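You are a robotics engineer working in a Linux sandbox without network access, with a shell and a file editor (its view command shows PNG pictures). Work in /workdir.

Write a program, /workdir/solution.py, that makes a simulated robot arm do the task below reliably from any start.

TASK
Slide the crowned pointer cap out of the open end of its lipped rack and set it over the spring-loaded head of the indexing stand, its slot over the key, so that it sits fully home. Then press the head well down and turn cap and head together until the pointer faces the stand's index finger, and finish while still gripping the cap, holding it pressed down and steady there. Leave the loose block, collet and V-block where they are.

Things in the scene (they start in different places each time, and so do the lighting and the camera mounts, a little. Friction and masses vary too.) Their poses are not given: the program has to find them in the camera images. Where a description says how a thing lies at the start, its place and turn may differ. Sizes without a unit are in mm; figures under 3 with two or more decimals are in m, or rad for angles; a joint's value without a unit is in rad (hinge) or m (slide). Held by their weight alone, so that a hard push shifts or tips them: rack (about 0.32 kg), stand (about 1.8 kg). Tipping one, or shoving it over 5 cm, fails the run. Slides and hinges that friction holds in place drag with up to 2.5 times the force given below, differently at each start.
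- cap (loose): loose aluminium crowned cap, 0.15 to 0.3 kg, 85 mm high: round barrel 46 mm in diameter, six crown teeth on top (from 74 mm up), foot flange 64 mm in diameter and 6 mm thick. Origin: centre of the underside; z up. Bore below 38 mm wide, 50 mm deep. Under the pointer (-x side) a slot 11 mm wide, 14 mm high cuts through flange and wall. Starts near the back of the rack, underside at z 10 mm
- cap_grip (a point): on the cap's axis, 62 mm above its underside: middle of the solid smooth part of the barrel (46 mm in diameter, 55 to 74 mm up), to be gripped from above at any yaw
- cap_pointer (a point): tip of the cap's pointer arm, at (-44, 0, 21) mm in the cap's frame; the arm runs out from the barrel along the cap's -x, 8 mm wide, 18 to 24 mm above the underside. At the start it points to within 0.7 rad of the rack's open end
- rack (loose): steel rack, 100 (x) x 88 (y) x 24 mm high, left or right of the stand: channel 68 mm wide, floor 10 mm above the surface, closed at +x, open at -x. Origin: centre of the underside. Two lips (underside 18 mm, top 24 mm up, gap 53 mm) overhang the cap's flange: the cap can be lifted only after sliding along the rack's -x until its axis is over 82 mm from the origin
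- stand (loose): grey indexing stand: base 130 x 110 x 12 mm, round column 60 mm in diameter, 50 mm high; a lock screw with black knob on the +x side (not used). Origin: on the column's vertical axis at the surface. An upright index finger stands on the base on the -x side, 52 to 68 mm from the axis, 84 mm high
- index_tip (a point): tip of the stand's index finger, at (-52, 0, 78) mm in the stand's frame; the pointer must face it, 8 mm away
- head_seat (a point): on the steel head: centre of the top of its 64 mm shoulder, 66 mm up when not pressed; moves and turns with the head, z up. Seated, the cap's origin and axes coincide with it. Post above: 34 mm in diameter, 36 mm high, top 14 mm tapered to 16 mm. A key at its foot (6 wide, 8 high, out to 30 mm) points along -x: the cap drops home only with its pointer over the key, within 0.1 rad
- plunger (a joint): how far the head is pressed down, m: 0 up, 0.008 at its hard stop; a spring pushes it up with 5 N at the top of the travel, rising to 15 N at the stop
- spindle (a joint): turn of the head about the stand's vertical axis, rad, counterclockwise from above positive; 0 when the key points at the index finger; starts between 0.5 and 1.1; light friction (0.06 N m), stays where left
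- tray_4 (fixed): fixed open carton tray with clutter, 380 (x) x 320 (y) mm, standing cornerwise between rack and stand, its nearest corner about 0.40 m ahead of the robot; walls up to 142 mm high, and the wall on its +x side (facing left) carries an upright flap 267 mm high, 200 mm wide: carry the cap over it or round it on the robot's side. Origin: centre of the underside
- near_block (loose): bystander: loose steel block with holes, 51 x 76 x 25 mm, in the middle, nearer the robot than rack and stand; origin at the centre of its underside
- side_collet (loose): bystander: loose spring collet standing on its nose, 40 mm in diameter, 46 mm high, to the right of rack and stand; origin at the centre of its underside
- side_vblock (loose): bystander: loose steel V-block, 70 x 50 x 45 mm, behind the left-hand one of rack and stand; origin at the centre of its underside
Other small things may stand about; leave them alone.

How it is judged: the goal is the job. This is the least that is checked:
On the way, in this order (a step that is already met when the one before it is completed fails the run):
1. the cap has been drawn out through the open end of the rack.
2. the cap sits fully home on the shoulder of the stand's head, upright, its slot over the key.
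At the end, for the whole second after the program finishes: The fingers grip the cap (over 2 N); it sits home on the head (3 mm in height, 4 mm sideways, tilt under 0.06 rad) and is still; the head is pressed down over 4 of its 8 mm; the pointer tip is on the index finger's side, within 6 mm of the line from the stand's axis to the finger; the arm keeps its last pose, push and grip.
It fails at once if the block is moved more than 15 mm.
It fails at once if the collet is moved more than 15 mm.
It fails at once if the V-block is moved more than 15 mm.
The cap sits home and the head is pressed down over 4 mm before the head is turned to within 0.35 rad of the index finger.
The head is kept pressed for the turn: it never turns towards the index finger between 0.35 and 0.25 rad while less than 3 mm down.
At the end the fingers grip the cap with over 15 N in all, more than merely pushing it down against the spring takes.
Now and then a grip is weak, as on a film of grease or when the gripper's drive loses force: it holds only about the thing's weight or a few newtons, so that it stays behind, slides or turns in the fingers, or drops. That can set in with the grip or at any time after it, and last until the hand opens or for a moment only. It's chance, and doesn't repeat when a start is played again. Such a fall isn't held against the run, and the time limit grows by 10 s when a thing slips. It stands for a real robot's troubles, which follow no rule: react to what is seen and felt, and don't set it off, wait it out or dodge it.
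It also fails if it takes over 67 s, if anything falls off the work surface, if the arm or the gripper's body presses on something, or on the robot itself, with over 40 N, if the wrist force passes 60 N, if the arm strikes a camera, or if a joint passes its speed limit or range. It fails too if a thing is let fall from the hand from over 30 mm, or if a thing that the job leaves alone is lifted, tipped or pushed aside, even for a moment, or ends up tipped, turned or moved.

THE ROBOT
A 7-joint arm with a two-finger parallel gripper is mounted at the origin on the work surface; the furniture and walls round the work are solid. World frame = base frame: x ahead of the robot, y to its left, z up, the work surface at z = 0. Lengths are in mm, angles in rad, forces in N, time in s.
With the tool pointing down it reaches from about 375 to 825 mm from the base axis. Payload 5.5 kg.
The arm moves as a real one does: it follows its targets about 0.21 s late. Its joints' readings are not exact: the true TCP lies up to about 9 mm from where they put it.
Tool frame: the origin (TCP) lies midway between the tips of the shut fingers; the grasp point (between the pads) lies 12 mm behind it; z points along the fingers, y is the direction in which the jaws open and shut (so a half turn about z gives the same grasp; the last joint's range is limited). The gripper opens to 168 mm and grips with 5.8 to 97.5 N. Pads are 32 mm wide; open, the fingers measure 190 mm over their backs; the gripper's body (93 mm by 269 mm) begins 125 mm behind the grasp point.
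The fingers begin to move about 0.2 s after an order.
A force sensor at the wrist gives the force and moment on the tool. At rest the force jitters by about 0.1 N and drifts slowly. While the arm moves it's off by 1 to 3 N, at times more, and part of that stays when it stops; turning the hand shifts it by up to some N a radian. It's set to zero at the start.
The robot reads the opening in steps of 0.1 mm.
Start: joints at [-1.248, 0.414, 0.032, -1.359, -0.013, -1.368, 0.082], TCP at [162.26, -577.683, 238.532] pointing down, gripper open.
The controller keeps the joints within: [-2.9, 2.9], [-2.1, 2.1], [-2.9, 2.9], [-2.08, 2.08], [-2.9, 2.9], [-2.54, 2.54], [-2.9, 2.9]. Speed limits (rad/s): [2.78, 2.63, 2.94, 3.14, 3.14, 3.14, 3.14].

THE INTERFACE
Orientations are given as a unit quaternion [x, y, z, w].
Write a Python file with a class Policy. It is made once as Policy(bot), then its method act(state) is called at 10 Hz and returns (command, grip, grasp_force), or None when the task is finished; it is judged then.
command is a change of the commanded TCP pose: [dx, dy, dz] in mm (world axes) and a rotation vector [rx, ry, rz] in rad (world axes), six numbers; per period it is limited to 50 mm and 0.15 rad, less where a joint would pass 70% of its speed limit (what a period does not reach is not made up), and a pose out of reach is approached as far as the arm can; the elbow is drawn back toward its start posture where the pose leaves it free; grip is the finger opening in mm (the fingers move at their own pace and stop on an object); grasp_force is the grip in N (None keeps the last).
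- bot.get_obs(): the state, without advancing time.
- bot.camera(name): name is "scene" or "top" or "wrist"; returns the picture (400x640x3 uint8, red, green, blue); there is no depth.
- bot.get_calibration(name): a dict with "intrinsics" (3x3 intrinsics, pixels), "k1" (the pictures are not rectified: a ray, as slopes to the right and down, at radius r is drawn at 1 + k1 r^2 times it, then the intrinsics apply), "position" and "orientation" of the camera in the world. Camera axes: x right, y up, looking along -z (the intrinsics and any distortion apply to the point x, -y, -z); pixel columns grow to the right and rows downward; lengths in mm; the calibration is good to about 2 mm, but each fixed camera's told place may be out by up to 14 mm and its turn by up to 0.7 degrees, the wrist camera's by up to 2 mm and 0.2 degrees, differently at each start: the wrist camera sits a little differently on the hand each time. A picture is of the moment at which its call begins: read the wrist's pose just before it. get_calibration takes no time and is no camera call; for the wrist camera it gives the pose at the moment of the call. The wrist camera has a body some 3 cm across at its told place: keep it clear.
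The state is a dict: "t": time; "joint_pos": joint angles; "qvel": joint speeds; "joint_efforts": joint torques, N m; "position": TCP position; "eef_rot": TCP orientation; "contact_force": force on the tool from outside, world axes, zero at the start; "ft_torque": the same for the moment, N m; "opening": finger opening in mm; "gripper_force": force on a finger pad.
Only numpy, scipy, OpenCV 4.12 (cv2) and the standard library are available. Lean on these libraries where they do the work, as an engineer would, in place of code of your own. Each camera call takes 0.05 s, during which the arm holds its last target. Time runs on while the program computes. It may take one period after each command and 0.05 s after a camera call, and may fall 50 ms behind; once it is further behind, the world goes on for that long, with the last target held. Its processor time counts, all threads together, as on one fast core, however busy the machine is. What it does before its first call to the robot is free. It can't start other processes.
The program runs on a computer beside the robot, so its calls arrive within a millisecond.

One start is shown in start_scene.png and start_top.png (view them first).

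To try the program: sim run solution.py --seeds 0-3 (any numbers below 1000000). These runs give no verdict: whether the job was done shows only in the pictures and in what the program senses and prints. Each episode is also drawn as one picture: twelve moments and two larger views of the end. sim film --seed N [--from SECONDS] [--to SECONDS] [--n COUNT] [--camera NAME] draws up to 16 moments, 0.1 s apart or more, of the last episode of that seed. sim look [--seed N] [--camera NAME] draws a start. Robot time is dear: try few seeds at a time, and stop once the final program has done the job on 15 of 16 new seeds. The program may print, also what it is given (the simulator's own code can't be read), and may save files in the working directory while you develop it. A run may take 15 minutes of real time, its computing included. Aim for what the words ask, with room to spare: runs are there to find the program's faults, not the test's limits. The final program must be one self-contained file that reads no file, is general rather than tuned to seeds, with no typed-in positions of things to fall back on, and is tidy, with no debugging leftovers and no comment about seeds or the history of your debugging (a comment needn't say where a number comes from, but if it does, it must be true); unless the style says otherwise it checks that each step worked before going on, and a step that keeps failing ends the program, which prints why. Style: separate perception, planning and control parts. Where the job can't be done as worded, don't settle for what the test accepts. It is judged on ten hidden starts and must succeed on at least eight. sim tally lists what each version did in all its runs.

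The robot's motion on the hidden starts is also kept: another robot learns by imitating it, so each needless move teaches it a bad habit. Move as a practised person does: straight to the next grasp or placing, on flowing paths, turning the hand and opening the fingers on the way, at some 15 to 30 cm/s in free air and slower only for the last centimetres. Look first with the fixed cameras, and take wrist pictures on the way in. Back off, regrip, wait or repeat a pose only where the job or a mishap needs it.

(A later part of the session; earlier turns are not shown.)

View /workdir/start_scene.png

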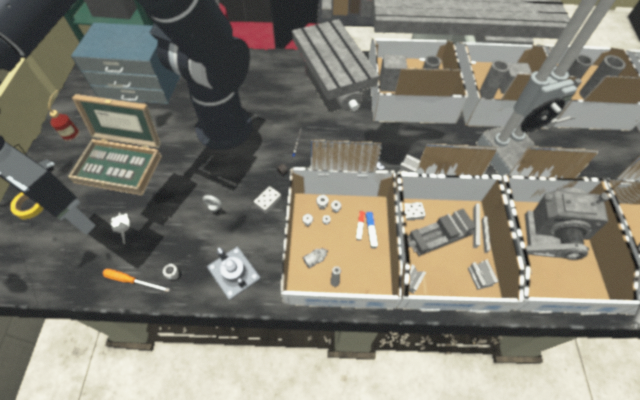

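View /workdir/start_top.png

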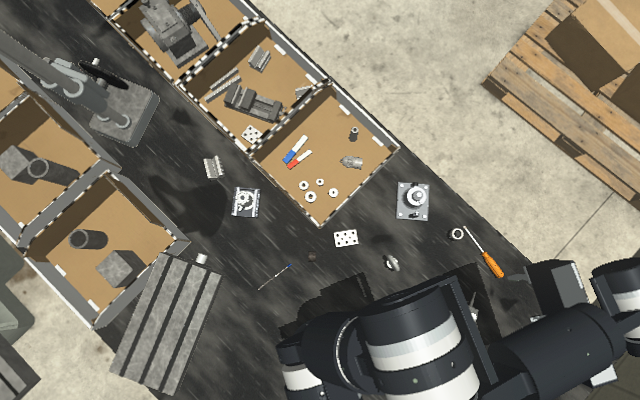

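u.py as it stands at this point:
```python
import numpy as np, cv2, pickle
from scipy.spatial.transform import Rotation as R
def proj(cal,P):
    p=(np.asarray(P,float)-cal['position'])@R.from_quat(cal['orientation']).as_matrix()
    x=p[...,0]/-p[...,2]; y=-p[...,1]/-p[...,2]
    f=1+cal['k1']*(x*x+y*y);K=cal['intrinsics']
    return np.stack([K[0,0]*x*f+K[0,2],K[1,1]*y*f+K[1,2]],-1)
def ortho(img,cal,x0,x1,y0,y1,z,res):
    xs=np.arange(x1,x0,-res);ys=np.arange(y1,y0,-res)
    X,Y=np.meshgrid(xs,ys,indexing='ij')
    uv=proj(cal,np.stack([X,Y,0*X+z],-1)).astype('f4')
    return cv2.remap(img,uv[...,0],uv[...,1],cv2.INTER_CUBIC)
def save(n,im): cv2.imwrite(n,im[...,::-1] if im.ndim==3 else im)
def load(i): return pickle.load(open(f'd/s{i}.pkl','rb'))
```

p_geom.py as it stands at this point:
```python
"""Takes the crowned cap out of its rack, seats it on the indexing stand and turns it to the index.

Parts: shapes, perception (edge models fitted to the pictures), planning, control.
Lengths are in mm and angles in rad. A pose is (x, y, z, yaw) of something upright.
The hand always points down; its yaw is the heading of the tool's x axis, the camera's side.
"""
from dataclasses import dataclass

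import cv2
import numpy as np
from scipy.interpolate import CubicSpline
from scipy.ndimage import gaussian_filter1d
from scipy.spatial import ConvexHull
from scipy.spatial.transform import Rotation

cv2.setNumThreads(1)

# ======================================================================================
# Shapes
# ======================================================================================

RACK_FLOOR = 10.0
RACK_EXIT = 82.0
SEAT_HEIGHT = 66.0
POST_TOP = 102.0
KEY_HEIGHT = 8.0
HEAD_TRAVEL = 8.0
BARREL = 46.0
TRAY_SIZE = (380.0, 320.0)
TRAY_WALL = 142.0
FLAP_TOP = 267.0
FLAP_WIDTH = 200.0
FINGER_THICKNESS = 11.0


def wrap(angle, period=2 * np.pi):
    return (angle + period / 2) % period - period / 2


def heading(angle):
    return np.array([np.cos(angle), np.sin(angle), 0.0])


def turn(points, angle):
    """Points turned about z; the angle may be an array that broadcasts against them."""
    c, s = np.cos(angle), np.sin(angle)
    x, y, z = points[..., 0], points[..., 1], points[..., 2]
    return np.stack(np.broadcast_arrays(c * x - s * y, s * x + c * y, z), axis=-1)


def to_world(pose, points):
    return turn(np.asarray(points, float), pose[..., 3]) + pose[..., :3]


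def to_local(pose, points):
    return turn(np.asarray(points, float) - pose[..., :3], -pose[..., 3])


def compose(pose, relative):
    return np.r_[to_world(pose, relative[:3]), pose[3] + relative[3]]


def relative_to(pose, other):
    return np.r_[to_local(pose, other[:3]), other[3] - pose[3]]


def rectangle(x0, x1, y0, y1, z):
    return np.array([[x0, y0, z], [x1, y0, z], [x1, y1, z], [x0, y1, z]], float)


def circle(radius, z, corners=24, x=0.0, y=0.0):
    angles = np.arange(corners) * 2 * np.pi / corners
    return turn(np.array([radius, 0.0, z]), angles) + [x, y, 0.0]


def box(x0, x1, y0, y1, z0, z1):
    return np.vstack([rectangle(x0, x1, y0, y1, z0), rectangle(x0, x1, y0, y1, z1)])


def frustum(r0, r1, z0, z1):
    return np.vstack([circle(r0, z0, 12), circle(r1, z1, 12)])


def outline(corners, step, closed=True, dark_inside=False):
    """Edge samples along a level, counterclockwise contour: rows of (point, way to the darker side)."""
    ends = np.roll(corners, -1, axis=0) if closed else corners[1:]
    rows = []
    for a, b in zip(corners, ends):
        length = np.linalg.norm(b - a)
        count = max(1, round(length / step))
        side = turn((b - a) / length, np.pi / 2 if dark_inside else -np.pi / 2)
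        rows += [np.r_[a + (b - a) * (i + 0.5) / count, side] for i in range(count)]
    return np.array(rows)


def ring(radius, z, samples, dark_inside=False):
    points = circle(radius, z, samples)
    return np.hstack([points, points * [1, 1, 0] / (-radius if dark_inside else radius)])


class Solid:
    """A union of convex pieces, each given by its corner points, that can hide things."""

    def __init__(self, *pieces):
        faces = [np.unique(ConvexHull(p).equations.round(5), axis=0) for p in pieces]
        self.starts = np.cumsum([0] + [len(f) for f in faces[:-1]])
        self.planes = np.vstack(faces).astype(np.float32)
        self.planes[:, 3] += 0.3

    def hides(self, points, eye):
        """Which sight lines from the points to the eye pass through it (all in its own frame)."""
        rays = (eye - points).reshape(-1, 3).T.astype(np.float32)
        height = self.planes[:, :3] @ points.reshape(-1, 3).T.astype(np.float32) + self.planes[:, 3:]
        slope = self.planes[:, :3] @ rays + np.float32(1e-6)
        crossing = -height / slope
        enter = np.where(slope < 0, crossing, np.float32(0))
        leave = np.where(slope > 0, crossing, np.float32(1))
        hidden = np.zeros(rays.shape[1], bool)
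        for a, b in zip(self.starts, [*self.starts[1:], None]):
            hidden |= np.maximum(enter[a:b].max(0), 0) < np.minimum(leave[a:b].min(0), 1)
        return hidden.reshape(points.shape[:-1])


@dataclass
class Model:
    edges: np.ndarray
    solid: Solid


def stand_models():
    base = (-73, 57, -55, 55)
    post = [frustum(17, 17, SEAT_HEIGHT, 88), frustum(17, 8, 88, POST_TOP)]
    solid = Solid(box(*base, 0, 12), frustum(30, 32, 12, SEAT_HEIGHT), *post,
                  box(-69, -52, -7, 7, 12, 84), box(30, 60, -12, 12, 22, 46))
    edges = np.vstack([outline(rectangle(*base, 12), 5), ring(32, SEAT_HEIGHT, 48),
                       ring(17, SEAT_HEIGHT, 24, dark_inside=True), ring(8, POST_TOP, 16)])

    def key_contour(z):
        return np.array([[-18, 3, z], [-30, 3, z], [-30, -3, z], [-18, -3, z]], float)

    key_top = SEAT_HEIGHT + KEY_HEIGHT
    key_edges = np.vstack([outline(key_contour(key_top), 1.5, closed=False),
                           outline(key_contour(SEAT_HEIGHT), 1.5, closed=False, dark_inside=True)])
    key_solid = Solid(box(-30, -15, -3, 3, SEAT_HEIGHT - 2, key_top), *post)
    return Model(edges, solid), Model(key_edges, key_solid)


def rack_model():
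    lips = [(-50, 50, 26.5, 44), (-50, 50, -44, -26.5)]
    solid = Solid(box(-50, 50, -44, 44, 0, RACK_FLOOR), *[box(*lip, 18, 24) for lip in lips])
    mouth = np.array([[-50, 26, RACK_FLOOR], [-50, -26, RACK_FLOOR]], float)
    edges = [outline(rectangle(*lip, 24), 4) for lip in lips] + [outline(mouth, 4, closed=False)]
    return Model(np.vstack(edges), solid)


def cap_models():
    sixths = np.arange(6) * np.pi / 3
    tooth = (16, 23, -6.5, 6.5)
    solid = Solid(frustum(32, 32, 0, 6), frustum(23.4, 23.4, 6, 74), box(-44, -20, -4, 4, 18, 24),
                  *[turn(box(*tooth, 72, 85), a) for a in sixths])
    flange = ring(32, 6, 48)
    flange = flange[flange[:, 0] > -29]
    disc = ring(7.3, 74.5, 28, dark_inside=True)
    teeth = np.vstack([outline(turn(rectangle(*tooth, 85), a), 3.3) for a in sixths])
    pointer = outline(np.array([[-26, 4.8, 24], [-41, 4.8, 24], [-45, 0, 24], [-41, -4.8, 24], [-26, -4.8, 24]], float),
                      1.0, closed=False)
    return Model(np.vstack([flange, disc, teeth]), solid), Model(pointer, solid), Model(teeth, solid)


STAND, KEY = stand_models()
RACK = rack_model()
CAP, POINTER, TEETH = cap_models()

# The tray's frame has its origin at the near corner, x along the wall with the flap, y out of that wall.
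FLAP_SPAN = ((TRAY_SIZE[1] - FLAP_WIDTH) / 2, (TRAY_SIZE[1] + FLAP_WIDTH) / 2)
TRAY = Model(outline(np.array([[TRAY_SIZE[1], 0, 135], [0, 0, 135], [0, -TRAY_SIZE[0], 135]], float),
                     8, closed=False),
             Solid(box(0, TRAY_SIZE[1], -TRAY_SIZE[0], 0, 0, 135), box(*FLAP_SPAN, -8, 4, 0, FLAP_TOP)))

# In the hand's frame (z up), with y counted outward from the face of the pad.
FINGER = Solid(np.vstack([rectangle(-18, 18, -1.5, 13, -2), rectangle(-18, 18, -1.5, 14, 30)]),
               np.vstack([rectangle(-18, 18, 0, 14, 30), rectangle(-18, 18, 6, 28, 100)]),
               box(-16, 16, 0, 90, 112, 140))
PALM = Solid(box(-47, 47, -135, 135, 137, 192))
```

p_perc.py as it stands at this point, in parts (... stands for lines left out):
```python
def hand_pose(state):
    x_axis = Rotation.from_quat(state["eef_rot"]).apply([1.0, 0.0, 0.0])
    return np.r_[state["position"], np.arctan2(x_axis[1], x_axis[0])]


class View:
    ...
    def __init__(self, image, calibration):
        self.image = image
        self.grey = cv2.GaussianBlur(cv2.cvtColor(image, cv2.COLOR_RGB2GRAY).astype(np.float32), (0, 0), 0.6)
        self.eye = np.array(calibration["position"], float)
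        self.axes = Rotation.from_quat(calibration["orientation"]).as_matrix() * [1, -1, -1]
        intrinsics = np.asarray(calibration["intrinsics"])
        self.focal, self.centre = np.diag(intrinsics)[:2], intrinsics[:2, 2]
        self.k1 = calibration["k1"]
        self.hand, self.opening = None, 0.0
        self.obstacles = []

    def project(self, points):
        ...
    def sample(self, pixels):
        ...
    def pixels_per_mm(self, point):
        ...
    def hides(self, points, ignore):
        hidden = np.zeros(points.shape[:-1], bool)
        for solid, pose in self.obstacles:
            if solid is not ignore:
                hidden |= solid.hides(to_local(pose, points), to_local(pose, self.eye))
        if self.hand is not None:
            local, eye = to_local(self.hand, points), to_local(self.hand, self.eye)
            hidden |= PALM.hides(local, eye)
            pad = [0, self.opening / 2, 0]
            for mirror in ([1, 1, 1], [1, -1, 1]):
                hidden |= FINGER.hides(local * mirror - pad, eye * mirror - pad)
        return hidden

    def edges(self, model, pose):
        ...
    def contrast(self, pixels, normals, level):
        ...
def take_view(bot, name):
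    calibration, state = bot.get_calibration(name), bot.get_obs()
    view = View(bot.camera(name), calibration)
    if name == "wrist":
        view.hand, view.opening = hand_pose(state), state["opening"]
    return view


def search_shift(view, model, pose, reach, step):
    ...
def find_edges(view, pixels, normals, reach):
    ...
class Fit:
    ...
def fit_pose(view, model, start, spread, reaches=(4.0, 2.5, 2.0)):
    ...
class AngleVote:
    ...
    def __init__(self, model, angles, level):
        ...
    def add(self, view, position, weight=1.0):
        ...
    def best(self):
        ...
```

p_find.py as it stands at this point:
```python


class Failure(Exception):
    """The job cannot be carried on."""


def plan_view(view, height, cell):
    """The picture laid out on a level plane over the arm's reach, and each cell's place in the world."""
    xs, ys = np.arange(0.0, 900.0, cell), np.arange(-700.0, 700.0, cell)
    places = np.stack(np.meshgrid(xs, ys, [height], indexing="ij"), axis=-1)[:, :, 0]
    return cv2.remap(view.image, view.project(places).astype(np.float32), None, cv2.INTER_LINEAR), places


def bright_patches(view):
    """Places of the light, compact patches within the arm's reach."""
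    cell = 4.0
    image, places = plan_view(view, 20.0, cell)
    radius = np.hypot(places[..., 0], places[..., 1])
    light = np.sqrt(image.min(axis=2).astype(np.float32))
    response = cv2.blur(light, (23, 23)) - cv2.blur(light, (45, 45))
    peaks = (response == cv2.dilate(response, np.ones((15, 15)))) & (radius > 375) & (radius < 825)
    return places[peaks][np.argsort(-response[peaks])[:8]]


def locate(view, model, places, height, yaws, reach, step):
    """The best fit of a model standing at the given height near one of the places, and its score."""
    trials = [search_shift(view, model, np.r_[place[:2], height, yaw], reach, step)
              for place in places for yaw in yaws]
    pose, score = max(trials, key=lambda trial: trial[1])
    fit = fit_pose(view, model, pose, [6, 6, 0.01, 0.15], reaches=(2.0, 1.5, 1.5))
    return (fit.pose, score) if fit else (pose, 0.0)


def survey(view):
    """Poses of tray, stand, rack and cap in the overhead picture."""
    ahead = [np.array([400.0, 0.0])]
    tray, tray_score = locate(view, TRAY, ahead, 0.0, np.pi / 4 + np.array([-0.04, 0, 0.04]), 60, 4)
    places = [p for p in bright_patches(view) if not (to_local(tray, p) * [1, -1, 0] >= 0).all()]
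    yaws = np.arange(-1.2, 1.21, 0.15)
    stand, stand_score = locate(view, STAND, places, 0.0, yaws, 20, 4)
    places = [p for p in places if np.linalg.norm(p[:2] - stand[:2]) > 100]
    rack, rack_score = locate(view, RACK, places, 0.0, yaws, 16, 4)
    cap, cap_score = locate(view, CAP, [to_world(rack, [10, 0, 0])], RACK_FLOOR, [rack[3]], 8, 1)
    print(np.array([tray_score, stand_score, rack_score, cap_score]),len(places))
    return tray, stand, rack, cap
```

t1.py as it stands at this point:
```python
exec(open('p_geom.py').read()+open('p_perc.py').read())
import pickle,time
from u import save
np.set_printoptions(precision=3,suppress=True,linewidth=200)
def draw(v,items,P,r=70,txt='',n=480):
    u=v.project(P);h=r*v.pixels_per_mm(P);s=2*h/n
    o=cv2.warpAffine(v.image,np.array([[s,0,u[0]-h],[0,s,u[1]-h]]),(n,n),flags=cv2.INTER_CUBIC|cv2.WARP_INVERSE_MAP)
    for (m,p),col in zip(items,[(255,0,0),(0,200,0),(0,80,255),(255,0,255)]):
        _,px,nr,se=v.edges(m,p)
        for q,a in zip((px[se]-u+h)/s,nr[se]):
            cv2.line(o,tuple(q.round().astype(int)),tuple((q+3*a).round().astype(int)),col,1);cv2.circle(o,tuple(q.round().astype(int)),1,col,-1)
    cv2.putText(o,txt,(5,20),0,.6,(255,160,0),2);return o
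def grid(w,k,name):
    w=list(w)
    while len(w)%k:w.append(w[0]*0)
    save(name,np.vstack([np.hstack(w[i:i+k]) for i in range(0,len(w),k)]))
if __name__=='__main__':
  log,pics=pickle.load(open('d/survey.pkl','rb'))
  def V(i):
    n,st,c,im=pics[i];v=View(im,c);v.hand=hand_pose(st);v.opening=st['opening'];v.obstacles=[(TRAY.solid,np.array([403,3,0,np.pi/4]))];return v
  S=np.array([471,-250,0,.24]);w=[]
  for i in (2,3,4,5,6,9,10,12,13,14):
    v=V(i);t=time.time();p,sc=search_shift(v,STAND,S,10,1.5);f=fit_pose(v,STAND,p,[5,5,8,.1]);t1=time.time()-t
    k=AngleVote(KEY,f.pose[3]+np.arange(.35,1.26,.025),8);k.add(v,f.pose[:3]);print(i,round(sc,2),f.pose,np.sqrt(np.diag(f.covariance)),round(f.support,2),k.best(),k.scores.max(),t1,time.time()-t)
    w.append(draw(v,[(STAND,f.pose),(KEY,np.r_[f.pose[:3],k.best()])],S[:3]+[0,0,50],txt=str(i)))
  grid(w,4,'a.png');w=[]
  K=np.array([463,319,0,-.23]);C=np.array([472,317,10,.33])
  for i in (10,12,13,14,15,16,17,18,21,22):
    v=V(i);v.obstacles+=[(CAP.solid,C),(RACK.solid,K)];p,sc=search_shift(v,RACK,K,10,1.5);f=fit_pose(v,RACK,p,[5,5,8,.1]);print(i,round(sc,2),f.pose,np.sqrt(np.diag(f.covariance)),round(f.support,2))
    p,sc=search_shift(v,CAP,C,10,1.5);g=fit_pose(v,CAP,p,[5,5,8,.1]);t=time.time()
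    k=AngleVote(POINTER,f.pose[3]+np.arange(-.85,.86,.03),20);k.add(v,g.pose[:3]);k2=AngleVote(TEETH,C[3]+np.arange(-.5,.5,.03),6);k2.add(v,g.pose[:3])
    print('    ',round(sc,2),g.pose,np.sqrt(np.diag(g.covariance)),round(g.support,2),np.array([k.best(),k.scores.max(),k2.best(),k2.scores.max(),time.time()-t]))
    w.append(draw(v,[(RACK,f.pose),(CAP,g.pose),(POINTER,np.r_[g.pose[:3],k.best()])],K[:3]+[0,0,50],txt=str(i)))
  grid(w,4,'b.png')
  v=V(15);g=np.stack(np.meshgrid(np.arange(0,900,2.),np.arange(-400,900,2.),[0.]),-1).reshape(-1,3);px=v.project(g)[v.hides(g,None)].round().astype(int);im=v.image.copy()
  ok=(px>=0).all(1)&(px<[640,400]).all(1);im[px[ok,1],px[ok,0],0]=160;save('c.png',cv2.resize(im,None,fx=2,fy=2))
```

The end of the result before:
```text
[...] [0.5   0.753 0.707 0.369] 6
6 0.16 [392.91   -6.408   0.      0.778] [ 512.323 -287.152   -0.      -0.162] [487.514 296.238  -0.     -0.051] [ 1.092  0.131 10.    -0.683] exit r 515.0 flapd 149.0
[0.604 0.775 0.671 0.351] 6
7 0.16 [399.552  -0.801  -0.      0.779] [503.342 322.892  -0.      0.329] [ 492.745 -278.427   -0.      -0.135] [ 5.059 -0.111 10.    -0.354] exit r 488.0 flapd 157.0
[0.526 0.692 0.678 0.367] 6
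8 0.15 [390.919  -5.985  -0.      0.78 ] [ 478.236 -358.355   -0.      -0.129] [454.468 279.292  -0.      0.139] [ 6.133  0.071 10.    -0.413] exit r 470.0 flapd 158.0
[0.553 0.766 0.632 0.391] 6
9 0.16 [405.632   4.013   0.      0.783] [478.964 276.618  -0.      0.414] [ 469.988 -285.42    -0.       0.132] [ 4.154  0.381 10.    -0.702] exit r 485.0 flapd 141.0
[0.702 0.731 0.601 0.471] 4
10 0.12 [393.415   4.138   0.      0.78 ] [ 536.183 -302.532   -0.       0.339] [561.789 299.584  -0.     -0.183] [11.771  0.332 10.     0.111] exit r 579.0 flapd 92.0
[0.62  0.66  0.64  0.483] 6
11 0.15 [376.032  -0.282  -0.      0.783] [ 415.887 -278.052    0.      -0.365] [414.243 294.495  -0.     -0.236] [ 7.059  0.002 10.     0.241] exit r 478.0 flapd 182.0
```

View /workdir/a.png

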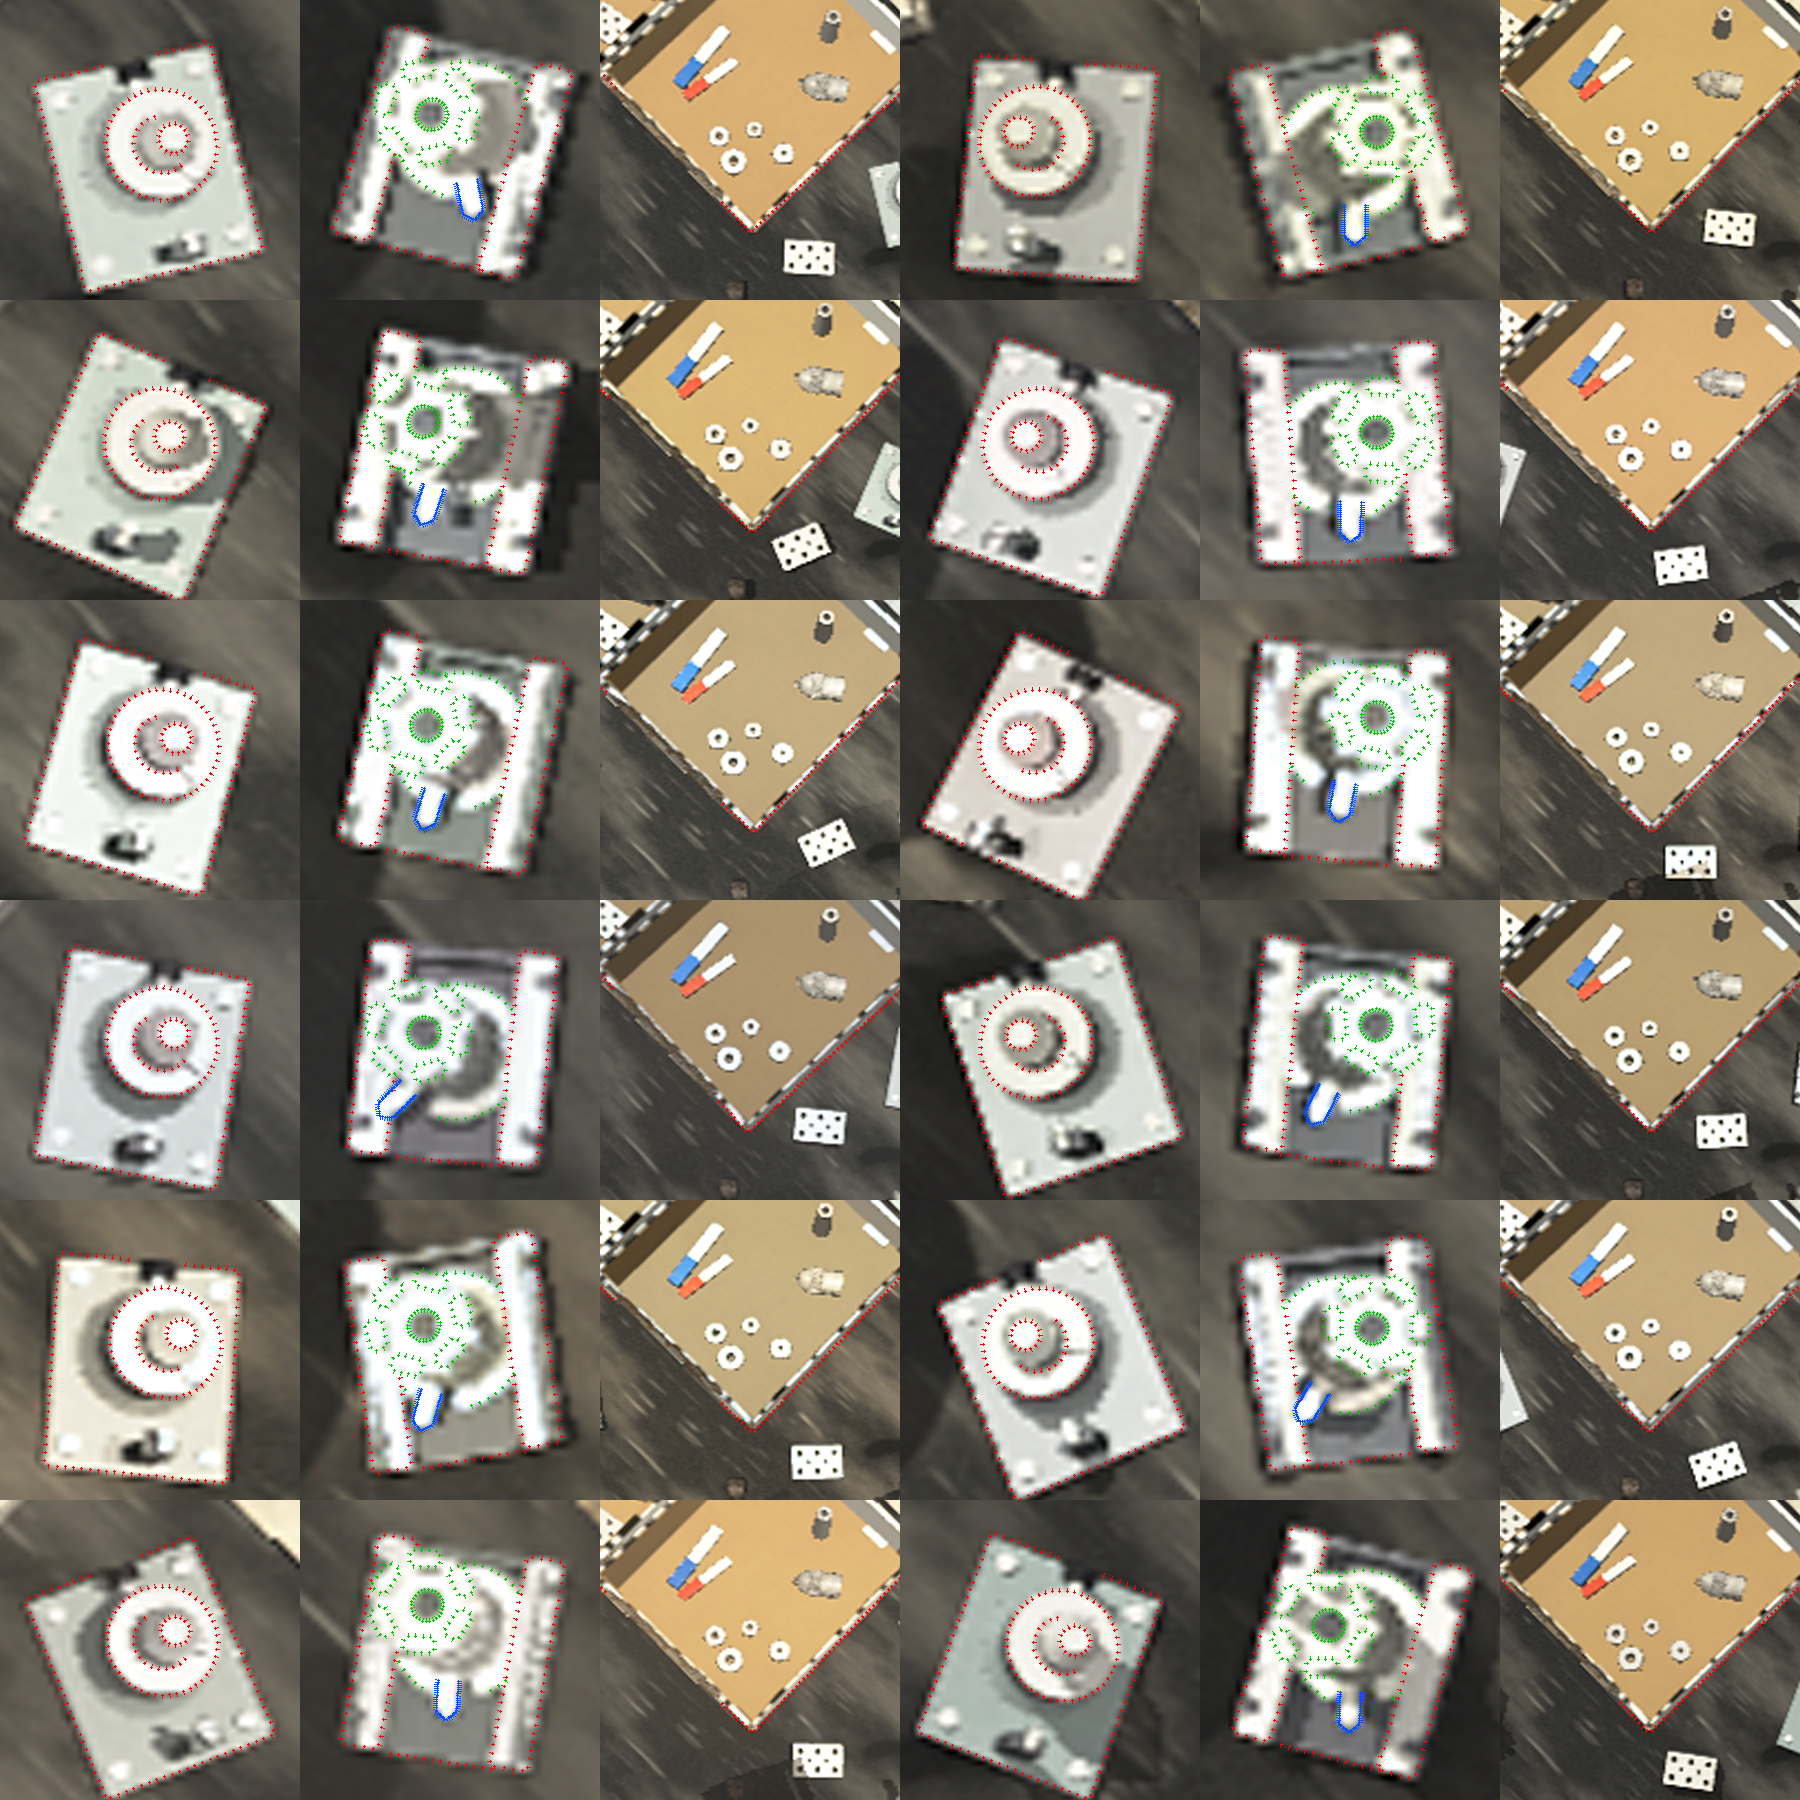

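```bash
cd /workdir; cat > t3.py <<'E'
from t1 import *
from u import load
T=np.array([403,2,0,np.pi/4]);w=[]
log,pics=pickle.load(open('d/survey.pkl','rb'))
vs=[View(*load(0)['scene'])]+[View(pics[i][3],pics[i][2]) for i in (14,15,16,21)]
for v in vs:
    s,z=np.meshgrid(np.arange(-50,850,.5),np.arange(320,100,-.5))
    o=cv2.remap(v.image,v.project(to_world(T,np.stack([s,0*s,z],-1))).astype('f4'),None,cv2.INTER_CUBIC)
    for k in range(0,850,100): cv2.line(o,((k+50)*2,0),((k+50)*2,440),(255,0,0),1)
    for k in (267,245,200,142): cv2.line(o,(0,(320-k)*2),(1800,(320-k)*2),(0,255,0),1)
    w.append(o)
save('a.png',np.vstack([w[0],w[2],w[3]]))
E
python3 t3.py
```

View /workdir/a.png

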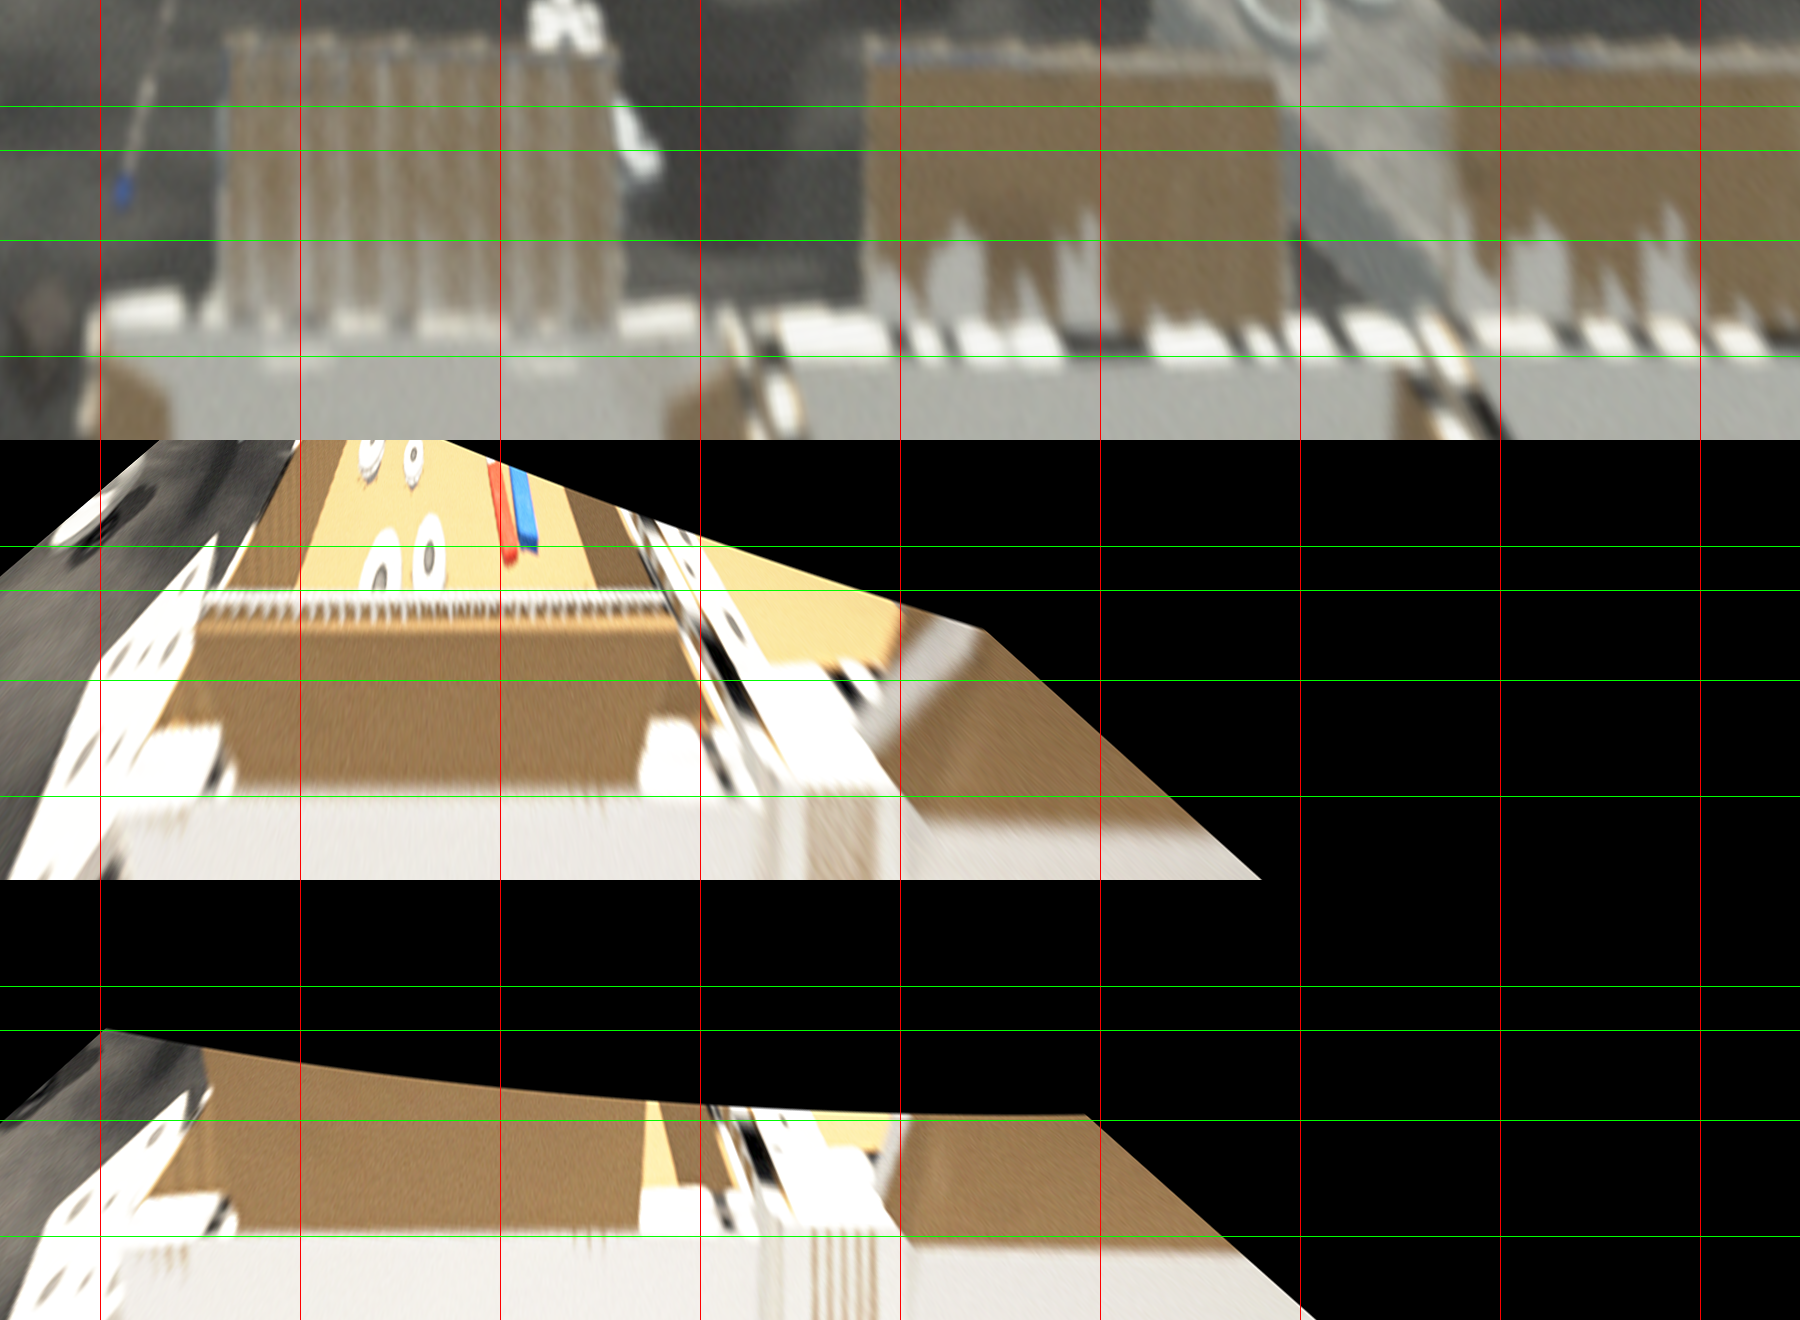

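```bash
cd /workdir; python3 - <<'E'
s=open('p_geom.py').read()
s=s.replace("box(*FLAP_SPAN, -8, 4, 0, FLAP_TOP)","box(*FLAP_SPAN, -4, FLAP_BULGE, 0, FLAP_TOP)").replace("FLAP_WIDTH = 200.0\n","FLAP_WIDTH = 200.0\nFLAP_BULGE = 12.0\n").replace("FINGER_THICKNESS = 11.0\n","PAD_DEPTH = 12.0\n").replace("TRAY_WALL = 142.0\n","")
s=s.replace("# In the hand's frame (z up), with y counted outward from the face of the pad.","# From the TCP, z towards the wrist; the finger's y is counted outward from the face of its pad.")
s=s.replace("Model(pointer, solid)","Model(np.vstack([pointer, teeth[::2]]), solid)")
s=s.replace("""The hand always points down; its yaw is the heading of the tool's x axis, the camera's side.""","""The hand's pose is that of its grasp point, its yaw the heading of the camera's side; a fifth
number, the lean, tips the wrist away from that side about the axis of the jaws.""")
open('p_geom.py','w').write(s)
s=open('p_perc.py').read()
s=s.replace('''    x_axis = Rotation.from_quat(state["eef_rot"]).apply([1.0, 0.0, 0.0])
    return np.r_[state["position"], np.arctan2(x_axis[1], x_axis[0])]
''','''    axes = Rotation.from_quat(state["eef_rot"]).as_matrix()
    return np.r_[state["position"] - PAD_DEPTH * axes[:, 2], np.arctan2(axes[0, 1], -axes[1, 1])]
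''')
s=s.replace("self.hand, self.opening = None, 0.0","self.state = None")
s=s.replace('''        if self.hand is not None:
            local, eye = to_local(self.hand, points), to_local(self.hand, self.eye)
            hidden |= PALM.hides(local, eye)
            pad = [0, self.opening / 2, 0]
''','''        if self.state is not None:
            axes = Rotation.from_quat(self.state["eef_rot"]).as_matrix() * [1, -1, -1]
            local, eye = (points - self.state["position"]) @ axes, (self.eye - self.state["position"]) @ axes
            hidden |= PALM.hides(local, eye)
            pad = [0, self.state["opening"] / 2, 0]
''')
s=s.replace('view.hand, view.opening = hand_pose(state), state["opening"]','view.state = state')
open('p_perc.py','w').write(s)
s=open('p_find.py').read()
s=s.replace('''    print(np.array([tray_score, stand_score, rack_score, cap_score]),len(places))
    return tray, stand, rack, cap
''','''    for name, score, least in (("tray", tray_score, 0.3), ("stand", stand_score, 0.4),
                               ("rack", rack_score, 0.35), ("cap", cap_score, 0.1)):
        if score < least:
            raise Failure(f"the {name} is not to be found in the overhead picture")
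    return tray, stand, rack, cap
''')
open('p_find.py','w').write(s)
E
cat > p_scene.py <<'E'


class Scene:
    """Where things are, as the arm's own readings place them: a Kalman filter over the wrist pictures.

    The overhead camera's error is common to all things, so the first one seen from the wrist corrects
    the others. The arm's error changes as it moves, so older pictures count for less.
    """

    MODELS = {"tray": TRAY, "stand": STAND, "rack": RACK, "cap": CAP}
    LEAST_SUPPORT = {"stand": 0.45, "rack": 0.5, "cap": 0.2}

    def __init__(self, overhead):
        self.state = np.concatenate(survey(overhead))
        self.covariance = self.spread(common=[14, 14, 5, 0.01], own=[4, 4, 0.5, 0.04])
        self.seen_at = dict.fromkeys(self.MODELS, -np.inf)
        self.last_hand = None
        self.held = None
        self.key_vote = AngleVote(KEY, self["stand"][3] + np.arange(0.38, 1.23, 0.025), 8.0)
        self.pointer_vote = AngleVote(POINTER, self["rack"][3] + np.arange(-0.84, 0.85, 0.03), 20.0)
        overhead.obstacles = self.obstacles(None)
        self.key_vote.add(overhead, self["stand"][:3], 0.5)
        self.vote_on_pointer(overhead, self["cap"][:3], 1.0)

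    def index(self, name):
        first = 4 * list(self.MODELS).index(name)
        return slice(first, first + 4)

    def __getitem__(self, name):
        return self.state[self.index(name)].copy()

    def sigma(self, name):
        return np.sqrt(np.diag(self.covariance)[self.index(name)])

    def spread(self, common, own):
        count = len(self.MODELS)
        return (np.kron(np.ones((count, count)), np.diag(np.square(common)))
                + np.kron(np.eye(count), np.diag(np.square(own))))

    def doubt(self, name, sigma):
        self.covariance[self.index(name), self.index(name)] += np.diag(np.square(sigma))

    def obstacles(self, hand):
        poses = {name: self[name] for name in self.MODELS}
        if self.held is not None:
            poses["cap"] = compose(hand, self.held.pose)
        return [(self.MODELS[name].solid, pose) for name, pose in poses.items()]

    def vote_on_pointer(self, view, position, weight):
        self.pointer_vote.add(view, position, weight)
        self.state[self.index("cap")][3] = self.pointer_vote.best()

    def observe(self, view):
        hand = hand_pose(view.state)
        if self.last_hand is not None:
            drift = 0.1 + 0.02 * np.linalg.norm(hand[:3] - self.last_hand[:3])
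            drift += 3.0 * abs(wrap(hand[3] - self.last_hand[3]))
            step = drift * np.array([1, 1, 0.3, 0.001])
            self.covariance += self.spread(common=step, own=0.7 * step * [1, 1, 0.3, 1])
        self.last_hand = hand
        view.obstacles = self.obstacles(hand)
        for name in ("stand", "rack", "cap"):
            if name == "cap" and self.held is not None:
                self.held.observe(view, hand)
            elif np.linalg.norm(self[name][:2] - view.eye[:2]) < 380:
                self.track(name, view)
                view.obstacles = self.obstacles(hand)

    def track(self, name, view):
        model, pose, part = self.MODELS[name], self[name], self.index(name)
        reach = min(3 * self.sigma(name)[:2].max(), 45.0)
        if reach > 4.0:
            pose, _ = search_shift(view, model, pose, reach, max(1.5, reach / 16))
        fit = fit_pose(view, model, pose, [5, 5, 6, 0.01 if name == "cap" else 0.1])
        if fit is None or fit.support < self.LEAST_SUPPORT[name]:
            return
        off_axis = np.linalg.norm(pose[:2] - view.eye[:2]) / 150
        noise = 2 * fit.covariance + np.diag(np.square([0.3 + off_axis, 0.3 + off_axis, 1 + 2 * off_axis, 0.005]))
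        if name == "cap":
            noise[3, 3] = 1e3
        gain = self.covariance[:, part] @ np.linalg.inv(self.covariance[part, part] + noise)
        self.state += gain @ (fit.pose - self[name])
        self.covariance -= gain @ self.covariance[part]
        self.seen_at[name] = view.state["t"]
        if name == "stand" and self.key_vote is not None and not self.key_covered:
            self.key_vote.add(view, fit.pose[:3])
        if name == "cap":
            self.vote_on_pointer(view, fit.pose[:3], view.pixels_per_mm(pose[:3]))

    key_covered = False

    def take_cap(self, hand):
        self.held = HeldCap(relative_to(hand, self["cap"]))


class HeldCap:
    """The cap's pose in the hand, watched for slip."""

    def __init__(self, pose):
        self.pose = pose
        self.pose[3] = wrap(pose[3])
        self.fit = None

    def observe(self, view, hand):
        fit = fit_pose(view, CAP, compose(hand, self.pose), [3, 3, 3, 0.01])
        self.fit = fit and (relative_to(hand, fit.pose), fit.support)


# ======================================================================================
# Planning
# ======================================================================================

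GRIP_HEIGHT = 61.0
DRAW_TO = RACK_EXIT + 5.0
CARRY_HEIGHT = 225.0
CRUISE = 280.0
TURN_RATE = 0.8

SHOULDER = np.array([0.0, 0.0, 335.0])
WRIST_LENGTH = 432.0
LEAST_STRETCH = 462.0

# The lower rim of the gripper's body and the underside of the camera, from the grasp point.
HAND_HULL = np.vstack([outline(rectangle(-47, 47, -135, 135, 125), 25)[:, :3],
                       rectangle(-47, 47, -135, 135, 125), rectangle(-47, 47, -135, 135, 180), [[88, 16, 208]]])


def hand_points(poses, points):
    """World places of points on the hand, for an array of hand poses."""
    poses = poses[..., None, :]
    c, s = np.cos(poses[..., 4]), np.sin(poses[..., 4])
    x, y, z = points.T
    return to_world(poses, np.stack(np.broadcast_arrays(c * x - s * z, y, s * x + c * z), axis=-1))


def wrist_point(poses):
    return hand_points(poses, np.array([[0.0, 0.0, WRIST_LENGTH]]))[..., 0, :]


def flap_clearance(poses, tray):
    """Gap between the hand and the flap, which is taken to run on along the trays behind."""
    x, y, z = np.moveaxis(to_local(tray, hand_points(poses, HAND_HULL)), -1, 0)
    gaps = np.stack([FLAP_SPAN[0] - x, y - FLAP_BULGE, z - FLAP_TOP])
    return (np.linalg.norm(np.maximum(gaps, 0), axis=0) + np.minimum(gaps.max(0), 0)).min(-1)


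def within_reach(pose):
    """The pose, raised if the elbow could not fold far enough for it."""
    offset = wrist_point(pose) - SHOULDER
    least = np.sqrt(max((LEAST_STRETCH + 8) ** 2 - offset[:2] @ offset[:2], 0.0))
    return pose + [0, 0, max(least - offset[2], 0.0), 0, 0]


def choose_grasp(cap_poses, tray, yaws, hand):
    """Yaw and lean with which the hand can take the cap through all its poses, the first being the present one."""
    yaw, lean = (grid.ravel() for grid in np.meshgrid(yaws, np.arange(-7, 8) * 0.05))
    poses = np.zeros((len(yaw), len(cap_poses), 5))
    poses[..., :3] = cap_poses[:, :3] + [0, 0, GRIP_HEIGHT]
    poses[..., 3] = yaw[:, None] + cap_poses[:, 3] - cap_poses[0, 3]
    poses[..., 4] = lean[:, None]
    wrist = wrist_point(poses)
    clearance = flap_clearance(poses, tray).min(1)
    slack = np.linalg.norm(wrist - SHOULDER, axis=-1).min(1) - LEAST_STRETCH
    twist = np.abs(poses[..., 3] - np.arctan2(wrist[..., 1], wrist[..., 0])).max(1)
    cost = (np.abs(yaw - hand[3]) * 0.5 + 8 * np.abs(lean)
            + (np.maximum(40 - clearance, 0) / 18) ** 2 + (np.maximum(20 - clearance, 0) / 4) ** 2
            + (np.maximum(6 - slack, 0) / 4) ** 2 + (np.maximum(twist - 2.2, 0) / 0.15) ** 2)
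    best = np.argmin(cost)
    return yaw[best], lean[best], clearance[best]


def gates(start, goal, tray):
    """Places to pass, in order, to get round the tray's corner; none if start and goal are on one side of it."""
    places = [to_world(tray, [-75, -12, 0]), to_world(tray, [16, 80, 0])]
    places = [np.r_[p[:2], CARRY_HEIGHT] for p in places if min(start[1], goal[1]) < p[1] < max(start[1], goal[1])]
    return places if start[1] < goal[1] else places[::-1]


def spread_turn(start, places, goal):
    """Hand poses at the places between start and goal, turning and leaning evenly along the way."""
    track = np.array([start[:3], *places, goal[:3]])
    run = np.cumsum(np.linalg.norm(np.diff(track, axis=0), axis=1))
    return [within_reach(np.r_[p, start[3:] + (goal[3:] - start[3:]) * r / run[-1]]) for p, r in zip(places, run)]


class Path:
    """A flowing move through waypoints: straight legs at given speeds, blended over time.

    It holds only the waypoints' weights over time, so the waypoints may be corrected on the way.
    """

    TICK = 0.01

    def __init__(self, waypoints, speeds, blend):
        legs = np.diff(waypoints, axis=0)
        durations = np.maximum(np.linalg.norm(legs[:, :3], axis=1) / speeds,
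                               np.linalg.norm(legs[:, 3:], axis=1) / TURN_RATE) + self.TICK
        self.knots = blend / 2 + np.r_[0.0, np.cumsum(durations)]
        self.duration = self.knots[-1] + blend / 2
        times = np.arange(-blend / 2, self.duration + blend / 2 + 2 * self.TICK, self.TICK)
        window = np.hanning(round(blend / self.TICK) + 1)
        self.weights = np.array([np.convolve(np.interp(times, self.knots, unit), window / window.sum(), "valid")
                                 for unit in np.eye(len(waypoints))]).T

    def at(self, time, waypoints):
        return self.weights[-1 if time >= self.duration else int(time / self.TICK)] @ waypoints
E
cat > p_ctl.py <<'E'


# ======================================================================================
# Control
# ======================================================================================

PERIOD = 0.15
OPEN = 92.0
GRIP_FORCE = 70.0


def tool_pose(pose):
    """TCP position and orientation for a hand pose."""
    rotation = Rotation.from_euler("ZYX", [pose[3], -pose[4], np.pi])
    return pose[:3] + rotation.apply([0.0, 0.0, PAD_DEPTH]), rotation


class Policy:
    def __init__(self, bot):
        self.bot = bot
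        self.scene = None
        self.script = self.job()
        self.grip = OPEN
        self.note = ""

    def act(self, state):
        try:
            if self.scene is None:
                self.scene = Scene(take_view(self.bot, "top"))
                self.target = np.r_[hand_pose(state), 0.0]
                self.commanded = state["position"], Rotation.from_quat(state["eef_rot"])
            self.view = take_view(self.bot, "wrist")
            self.scene.observe(self.view)
            self.state = self.bot.get_obs()
            self.hand = hand_pose(self.state)
            self.hand[3] = self.target[3] + wrap(self.hand[3] - self.target[3])
            goal = next(self.script)
        except StopIteration:
            return None
        except Failure as failure:
            print(f"Giving up: {failure}.")
            return None
        return self.command(goal), self.grip, GRIP_FORCE

    def command(self, goal):
        step = goal - self.target
        self.target = self.target + step / max(1.0, np.linalg.norm(step[:3]) / 46, np.linalg.norm(step[3:]) / 0.145)
        (position, rotation), self.commanded = self.commanded, tool_pose(self.target)
        return np.r_[self.commanded[0] - position, (self.commanded[1] * rotation.inv()).as_rotvec()]

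    def follow(self, route, speeds, blend=0.7, watch=None):
        """Moves along the waypoints that route() gives, anew at each step, after the present target."""
        start = self.target
        waypoints = np.array([start, *route()])
        path = Path(waypoints, np.array(speeds(len(waypoints) - 1), float), blend)
        for time in np.arange(PERIOD, path.duration + PERIOD / 2, PERIOD):
            waypoints += 0.6 * (np.array([start, *route()]) - waypoints)
            self.leg = np.interp(time, path.knots, np.arange(len(path.knots)))
            if watch:
                watch()
            yield path.at(time, waypoints)

    def cap_poses(self):
        scene = self.scene
        cap, stand = scene["cap"], scene["stand"]
        exit_ = np.r_[to_world(scene["rack"], [-DRAW_TO, 0, RACK_FLOOR]), cap[3]]
        spindle = min(scene.key_vote.best() - stand[3] + 0.1, 1.1) if scene.seen_at["stand"] > 0 else 1.1
        seat = stand + [0, 0, SEAT_HEIGHT - HEAD_TRAVEL, 0]
        return np.array([cap, exit_, *[seat + [0, 0, 0, a] for a in np.linspace(spindle, 0, 4)]])

    def job(self):
        scene = self.scene
        start = self.target
        yaw, lean, clearance = choose_grasp(self.cap_poses(), scene["tray"], np.arange(-3.4, 3.4, 0.05), start)
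        print("plan", yaw, lean, clearance)
        self.note = "approach"
        passing = gates(start, scene["cap"], scene["tray"])

        def route():
            grasp = np.r_[scene["cap"][:3] + [0, 0, GRIP_HEIGHT], yaw, lean]
            hover = grasp + [0, 0, 85, 0, 0]
            return [*spread_turn(start, passing, hover), hover, grasp]

        yield from self.follow(route, lambda n: [CRUISE] * (n - 1) + [120])
        self.note = "close"
        self.grip = 0.0
        for _ in range(5):
            yield self.target
        scene.take_cap(self.hand)
        print("held", scene.held.pose, self.state["opening"], self.state["gripper_force"])
        self.note = "carry"
        start = self.target
        out = start + np.r_[to_world(scene["rack"], [-DRAW_TO, 0, RACK_FLOOR]) - scene["cap"][:3], 0, 0]
        out[2] = start[2] + 1.0
        passing = gates(out, scene["stand"], scene["tray"])

        def seated(height, cap_yaw):
            yaw = start[3] + wrap(cap_yaw - scene.held.pose[3] - start[3] - 0.8) + 0.8
            return np.r_[scene["stand"][:3] + [0, 0, SEAT_HEIGHT + height] - turn(scene.held.pose[:3], yaw), yaw, lean]

        yield from self.follow(lambda: [start + [0, 0, 1, 0, 0], out], lambda n: [20, 130], 0.4)

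        def route():
            raised = out + [0, 0, 90, 0, 0]
            over = seated(70, scene.key_vote.best())
            return [raised, *spread_turn(raised, passing, over), over, over - [0, 0, 36, 0, 0], over - [0, 0, 58, 0, 0]]

        yield from self.follow(route, lambda n: [200] + [CRUISE] * (n - 3) + [100, 50])
        scene.key_covered = True
        self.note = "press"
        key = scene.key_vote.best()
        print("key", key - scene["stand"][3])
        height = 12.0
        for _ in range(3):
            yield seated(height, key)
        zero = self.state["contact_force"][2]
        while self.state["contact_force"][2] - zero < 19 and height > -14:
            height -= 2.0 if height > -2 else 0.4
            yield seated(height, key)
        for _ in range(3):
            yield seated(height, key)
        self.note = "turn"
        for a in np.linspace(0, 1, 14):
            yield seated(height, key + (scene["stand"][3] - key) * a * a * (3 - 2 * a))
        for _ in range(4):
            yield self.target
E
cat > p_dev.py <<'E'

import pickle as _pk, time as _time
_P=Policy
class Policy(_P):
    def __init__(s,bot):
        super().__init__(bot); s._log=[]; s._top=None
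    def act(s,st):
        if s._top is None: s._top=s.bot.get_calibration('top')
        t=_time.process_time()
        try: r=super().act(st)
        except Exception:
            import traceback; traceback.print_exc(); print(traceback.format_exc()); r=None
        sc=s.scene
        if sc is not None:
            h=sc.held
            fr=s.script; names=[]
            while fr is not None and getattr(fr,'gi_frame',None) is not None: names.append(fr.gi_code.co_name); fr=fr.gi_yieldfrom
            s._log.append(dict(st=s.state,vst=s.view.state,img=s.view.image,cal=s.bot.get_calibration('wrist'),eye=s.view.eye,axes=s.view.axes,x=sc.state.copy(),sig=np.sqrt(np.diag(sc.covariance)),target=s.target.copy(),hand=s.hand.copy(),note=getattr(s,'note','') or '/'.join(names[1:]),cpu=_time.process_time()-t,key=sc.key_vote.best(),ks=sc.key_vote.scores.copy(),held=None if h is None else {k:(v.copy() if hasattr(v,'copy') else v) for k,v in vars(h).items() if isinstance(v,(np.ndarray,tuple,float,int,bool,type(None)))},seen=dict(sc.seen_at),grip=s.grip))
        if r is None:
            n='d/r%d.pkl'%round(abs(s._top['position'][0]*100)); _pk.dump(s._log,open(n,'wb')); print('log',n)
        return r
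E
cat > mk.sh <<'E'
cat p_geom.py p_perc.py p_find.py p_scene.py p_ctl.py > solution.py; cat solution.py p_dev.py > dev.py
E
cat > lg.py <<'E'
import sys,pickle
from solution import *
from u import save
np.set_printoptions(precision=2,suppress=True,linewidth=250)
src=open('t1.py').read();exec(src[src.index('def draw'):src.index("if __name__")])
def L(n): return pickle.load(open(f'd/r{n}.pkl','rb'))
def V(e):
    v=View(e['img'],e['cal']);v.eye,v.axes,v.state=e['eye'],e['axes'],e['vst'];return v
if __name__=='__main__':
    log=L(sys.argv[1]);a,b=(float(sys.argv[2]),float(sys.argv[3])) if len(sys.argv)>2 else (0,99)
    for i,e in enumerate(log):
        st=e['st'];x=e['x'];h=e['held']
        if not a<=st['t']<=b: continue
        print(i,'%.2f'%st['t'],e['note'][:14],'cpu%d'%(e['cpu']*1e3),'h',e['hand'],'e',(e['target'][:3]-e['hand'][:3]).round(1),'F',st['contact_force'].round(1),'o%.1f g%.0f'%(st['opening'],st['gripper_force']),
          *(('S',x[4:8],'k%.2f'%(e['key']-x[7])) if e['seen']['stand']==e['vst']['t'] else ()),*(('R',x[8:12]) if e['seen']['rack']==e['vst']['t'] else ()),*(('C',x[12:16]) if e['seen']['cap']==e['vst']['t'] else ()),*([] if h is None else ['H']+[np.round(v,2) if not isinstance(v,tuple) else np.round(np.hstack(v),2) for v in h.values() if v is not None]))
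E
sh mk.sh; sim run dev.py --seeds 0
```

```text
seed 0: stopped at 17.85 s: the program stopped with an error, or used up its computing time (17.85 s, 0.2 s of it while the program computed)
  peaks (forces smoothed over 0.04 s; joint_speed as a share of its limit): {'wrist_N': 51.43, 'joint_speed': 0.36}
  printed:
    Traceback (most recent call last):
      File "/workdir/dev.py", line 746, in act
        n='d/r%d.pkl'%round(abs(s._top['position'][0]*100)); _pk.dump(s._log,open(n,'wb')); print('log',n)
                                                             ~~~~~~~~^^^^^^^^^^^^^^^^^^^^^
    OSError: [Errno 27] File too large
    plan -1.3000000000000074 0.0 43.16981965670479
    held [ -0.41132812  -0.42851994 -61.32951034   1.52135725] 45.153999999999996 71.50785381276364
    key 0.5508972442774758
seed 0 drawn, picture: /workdir/pics/film_14_0.png
1 run
```

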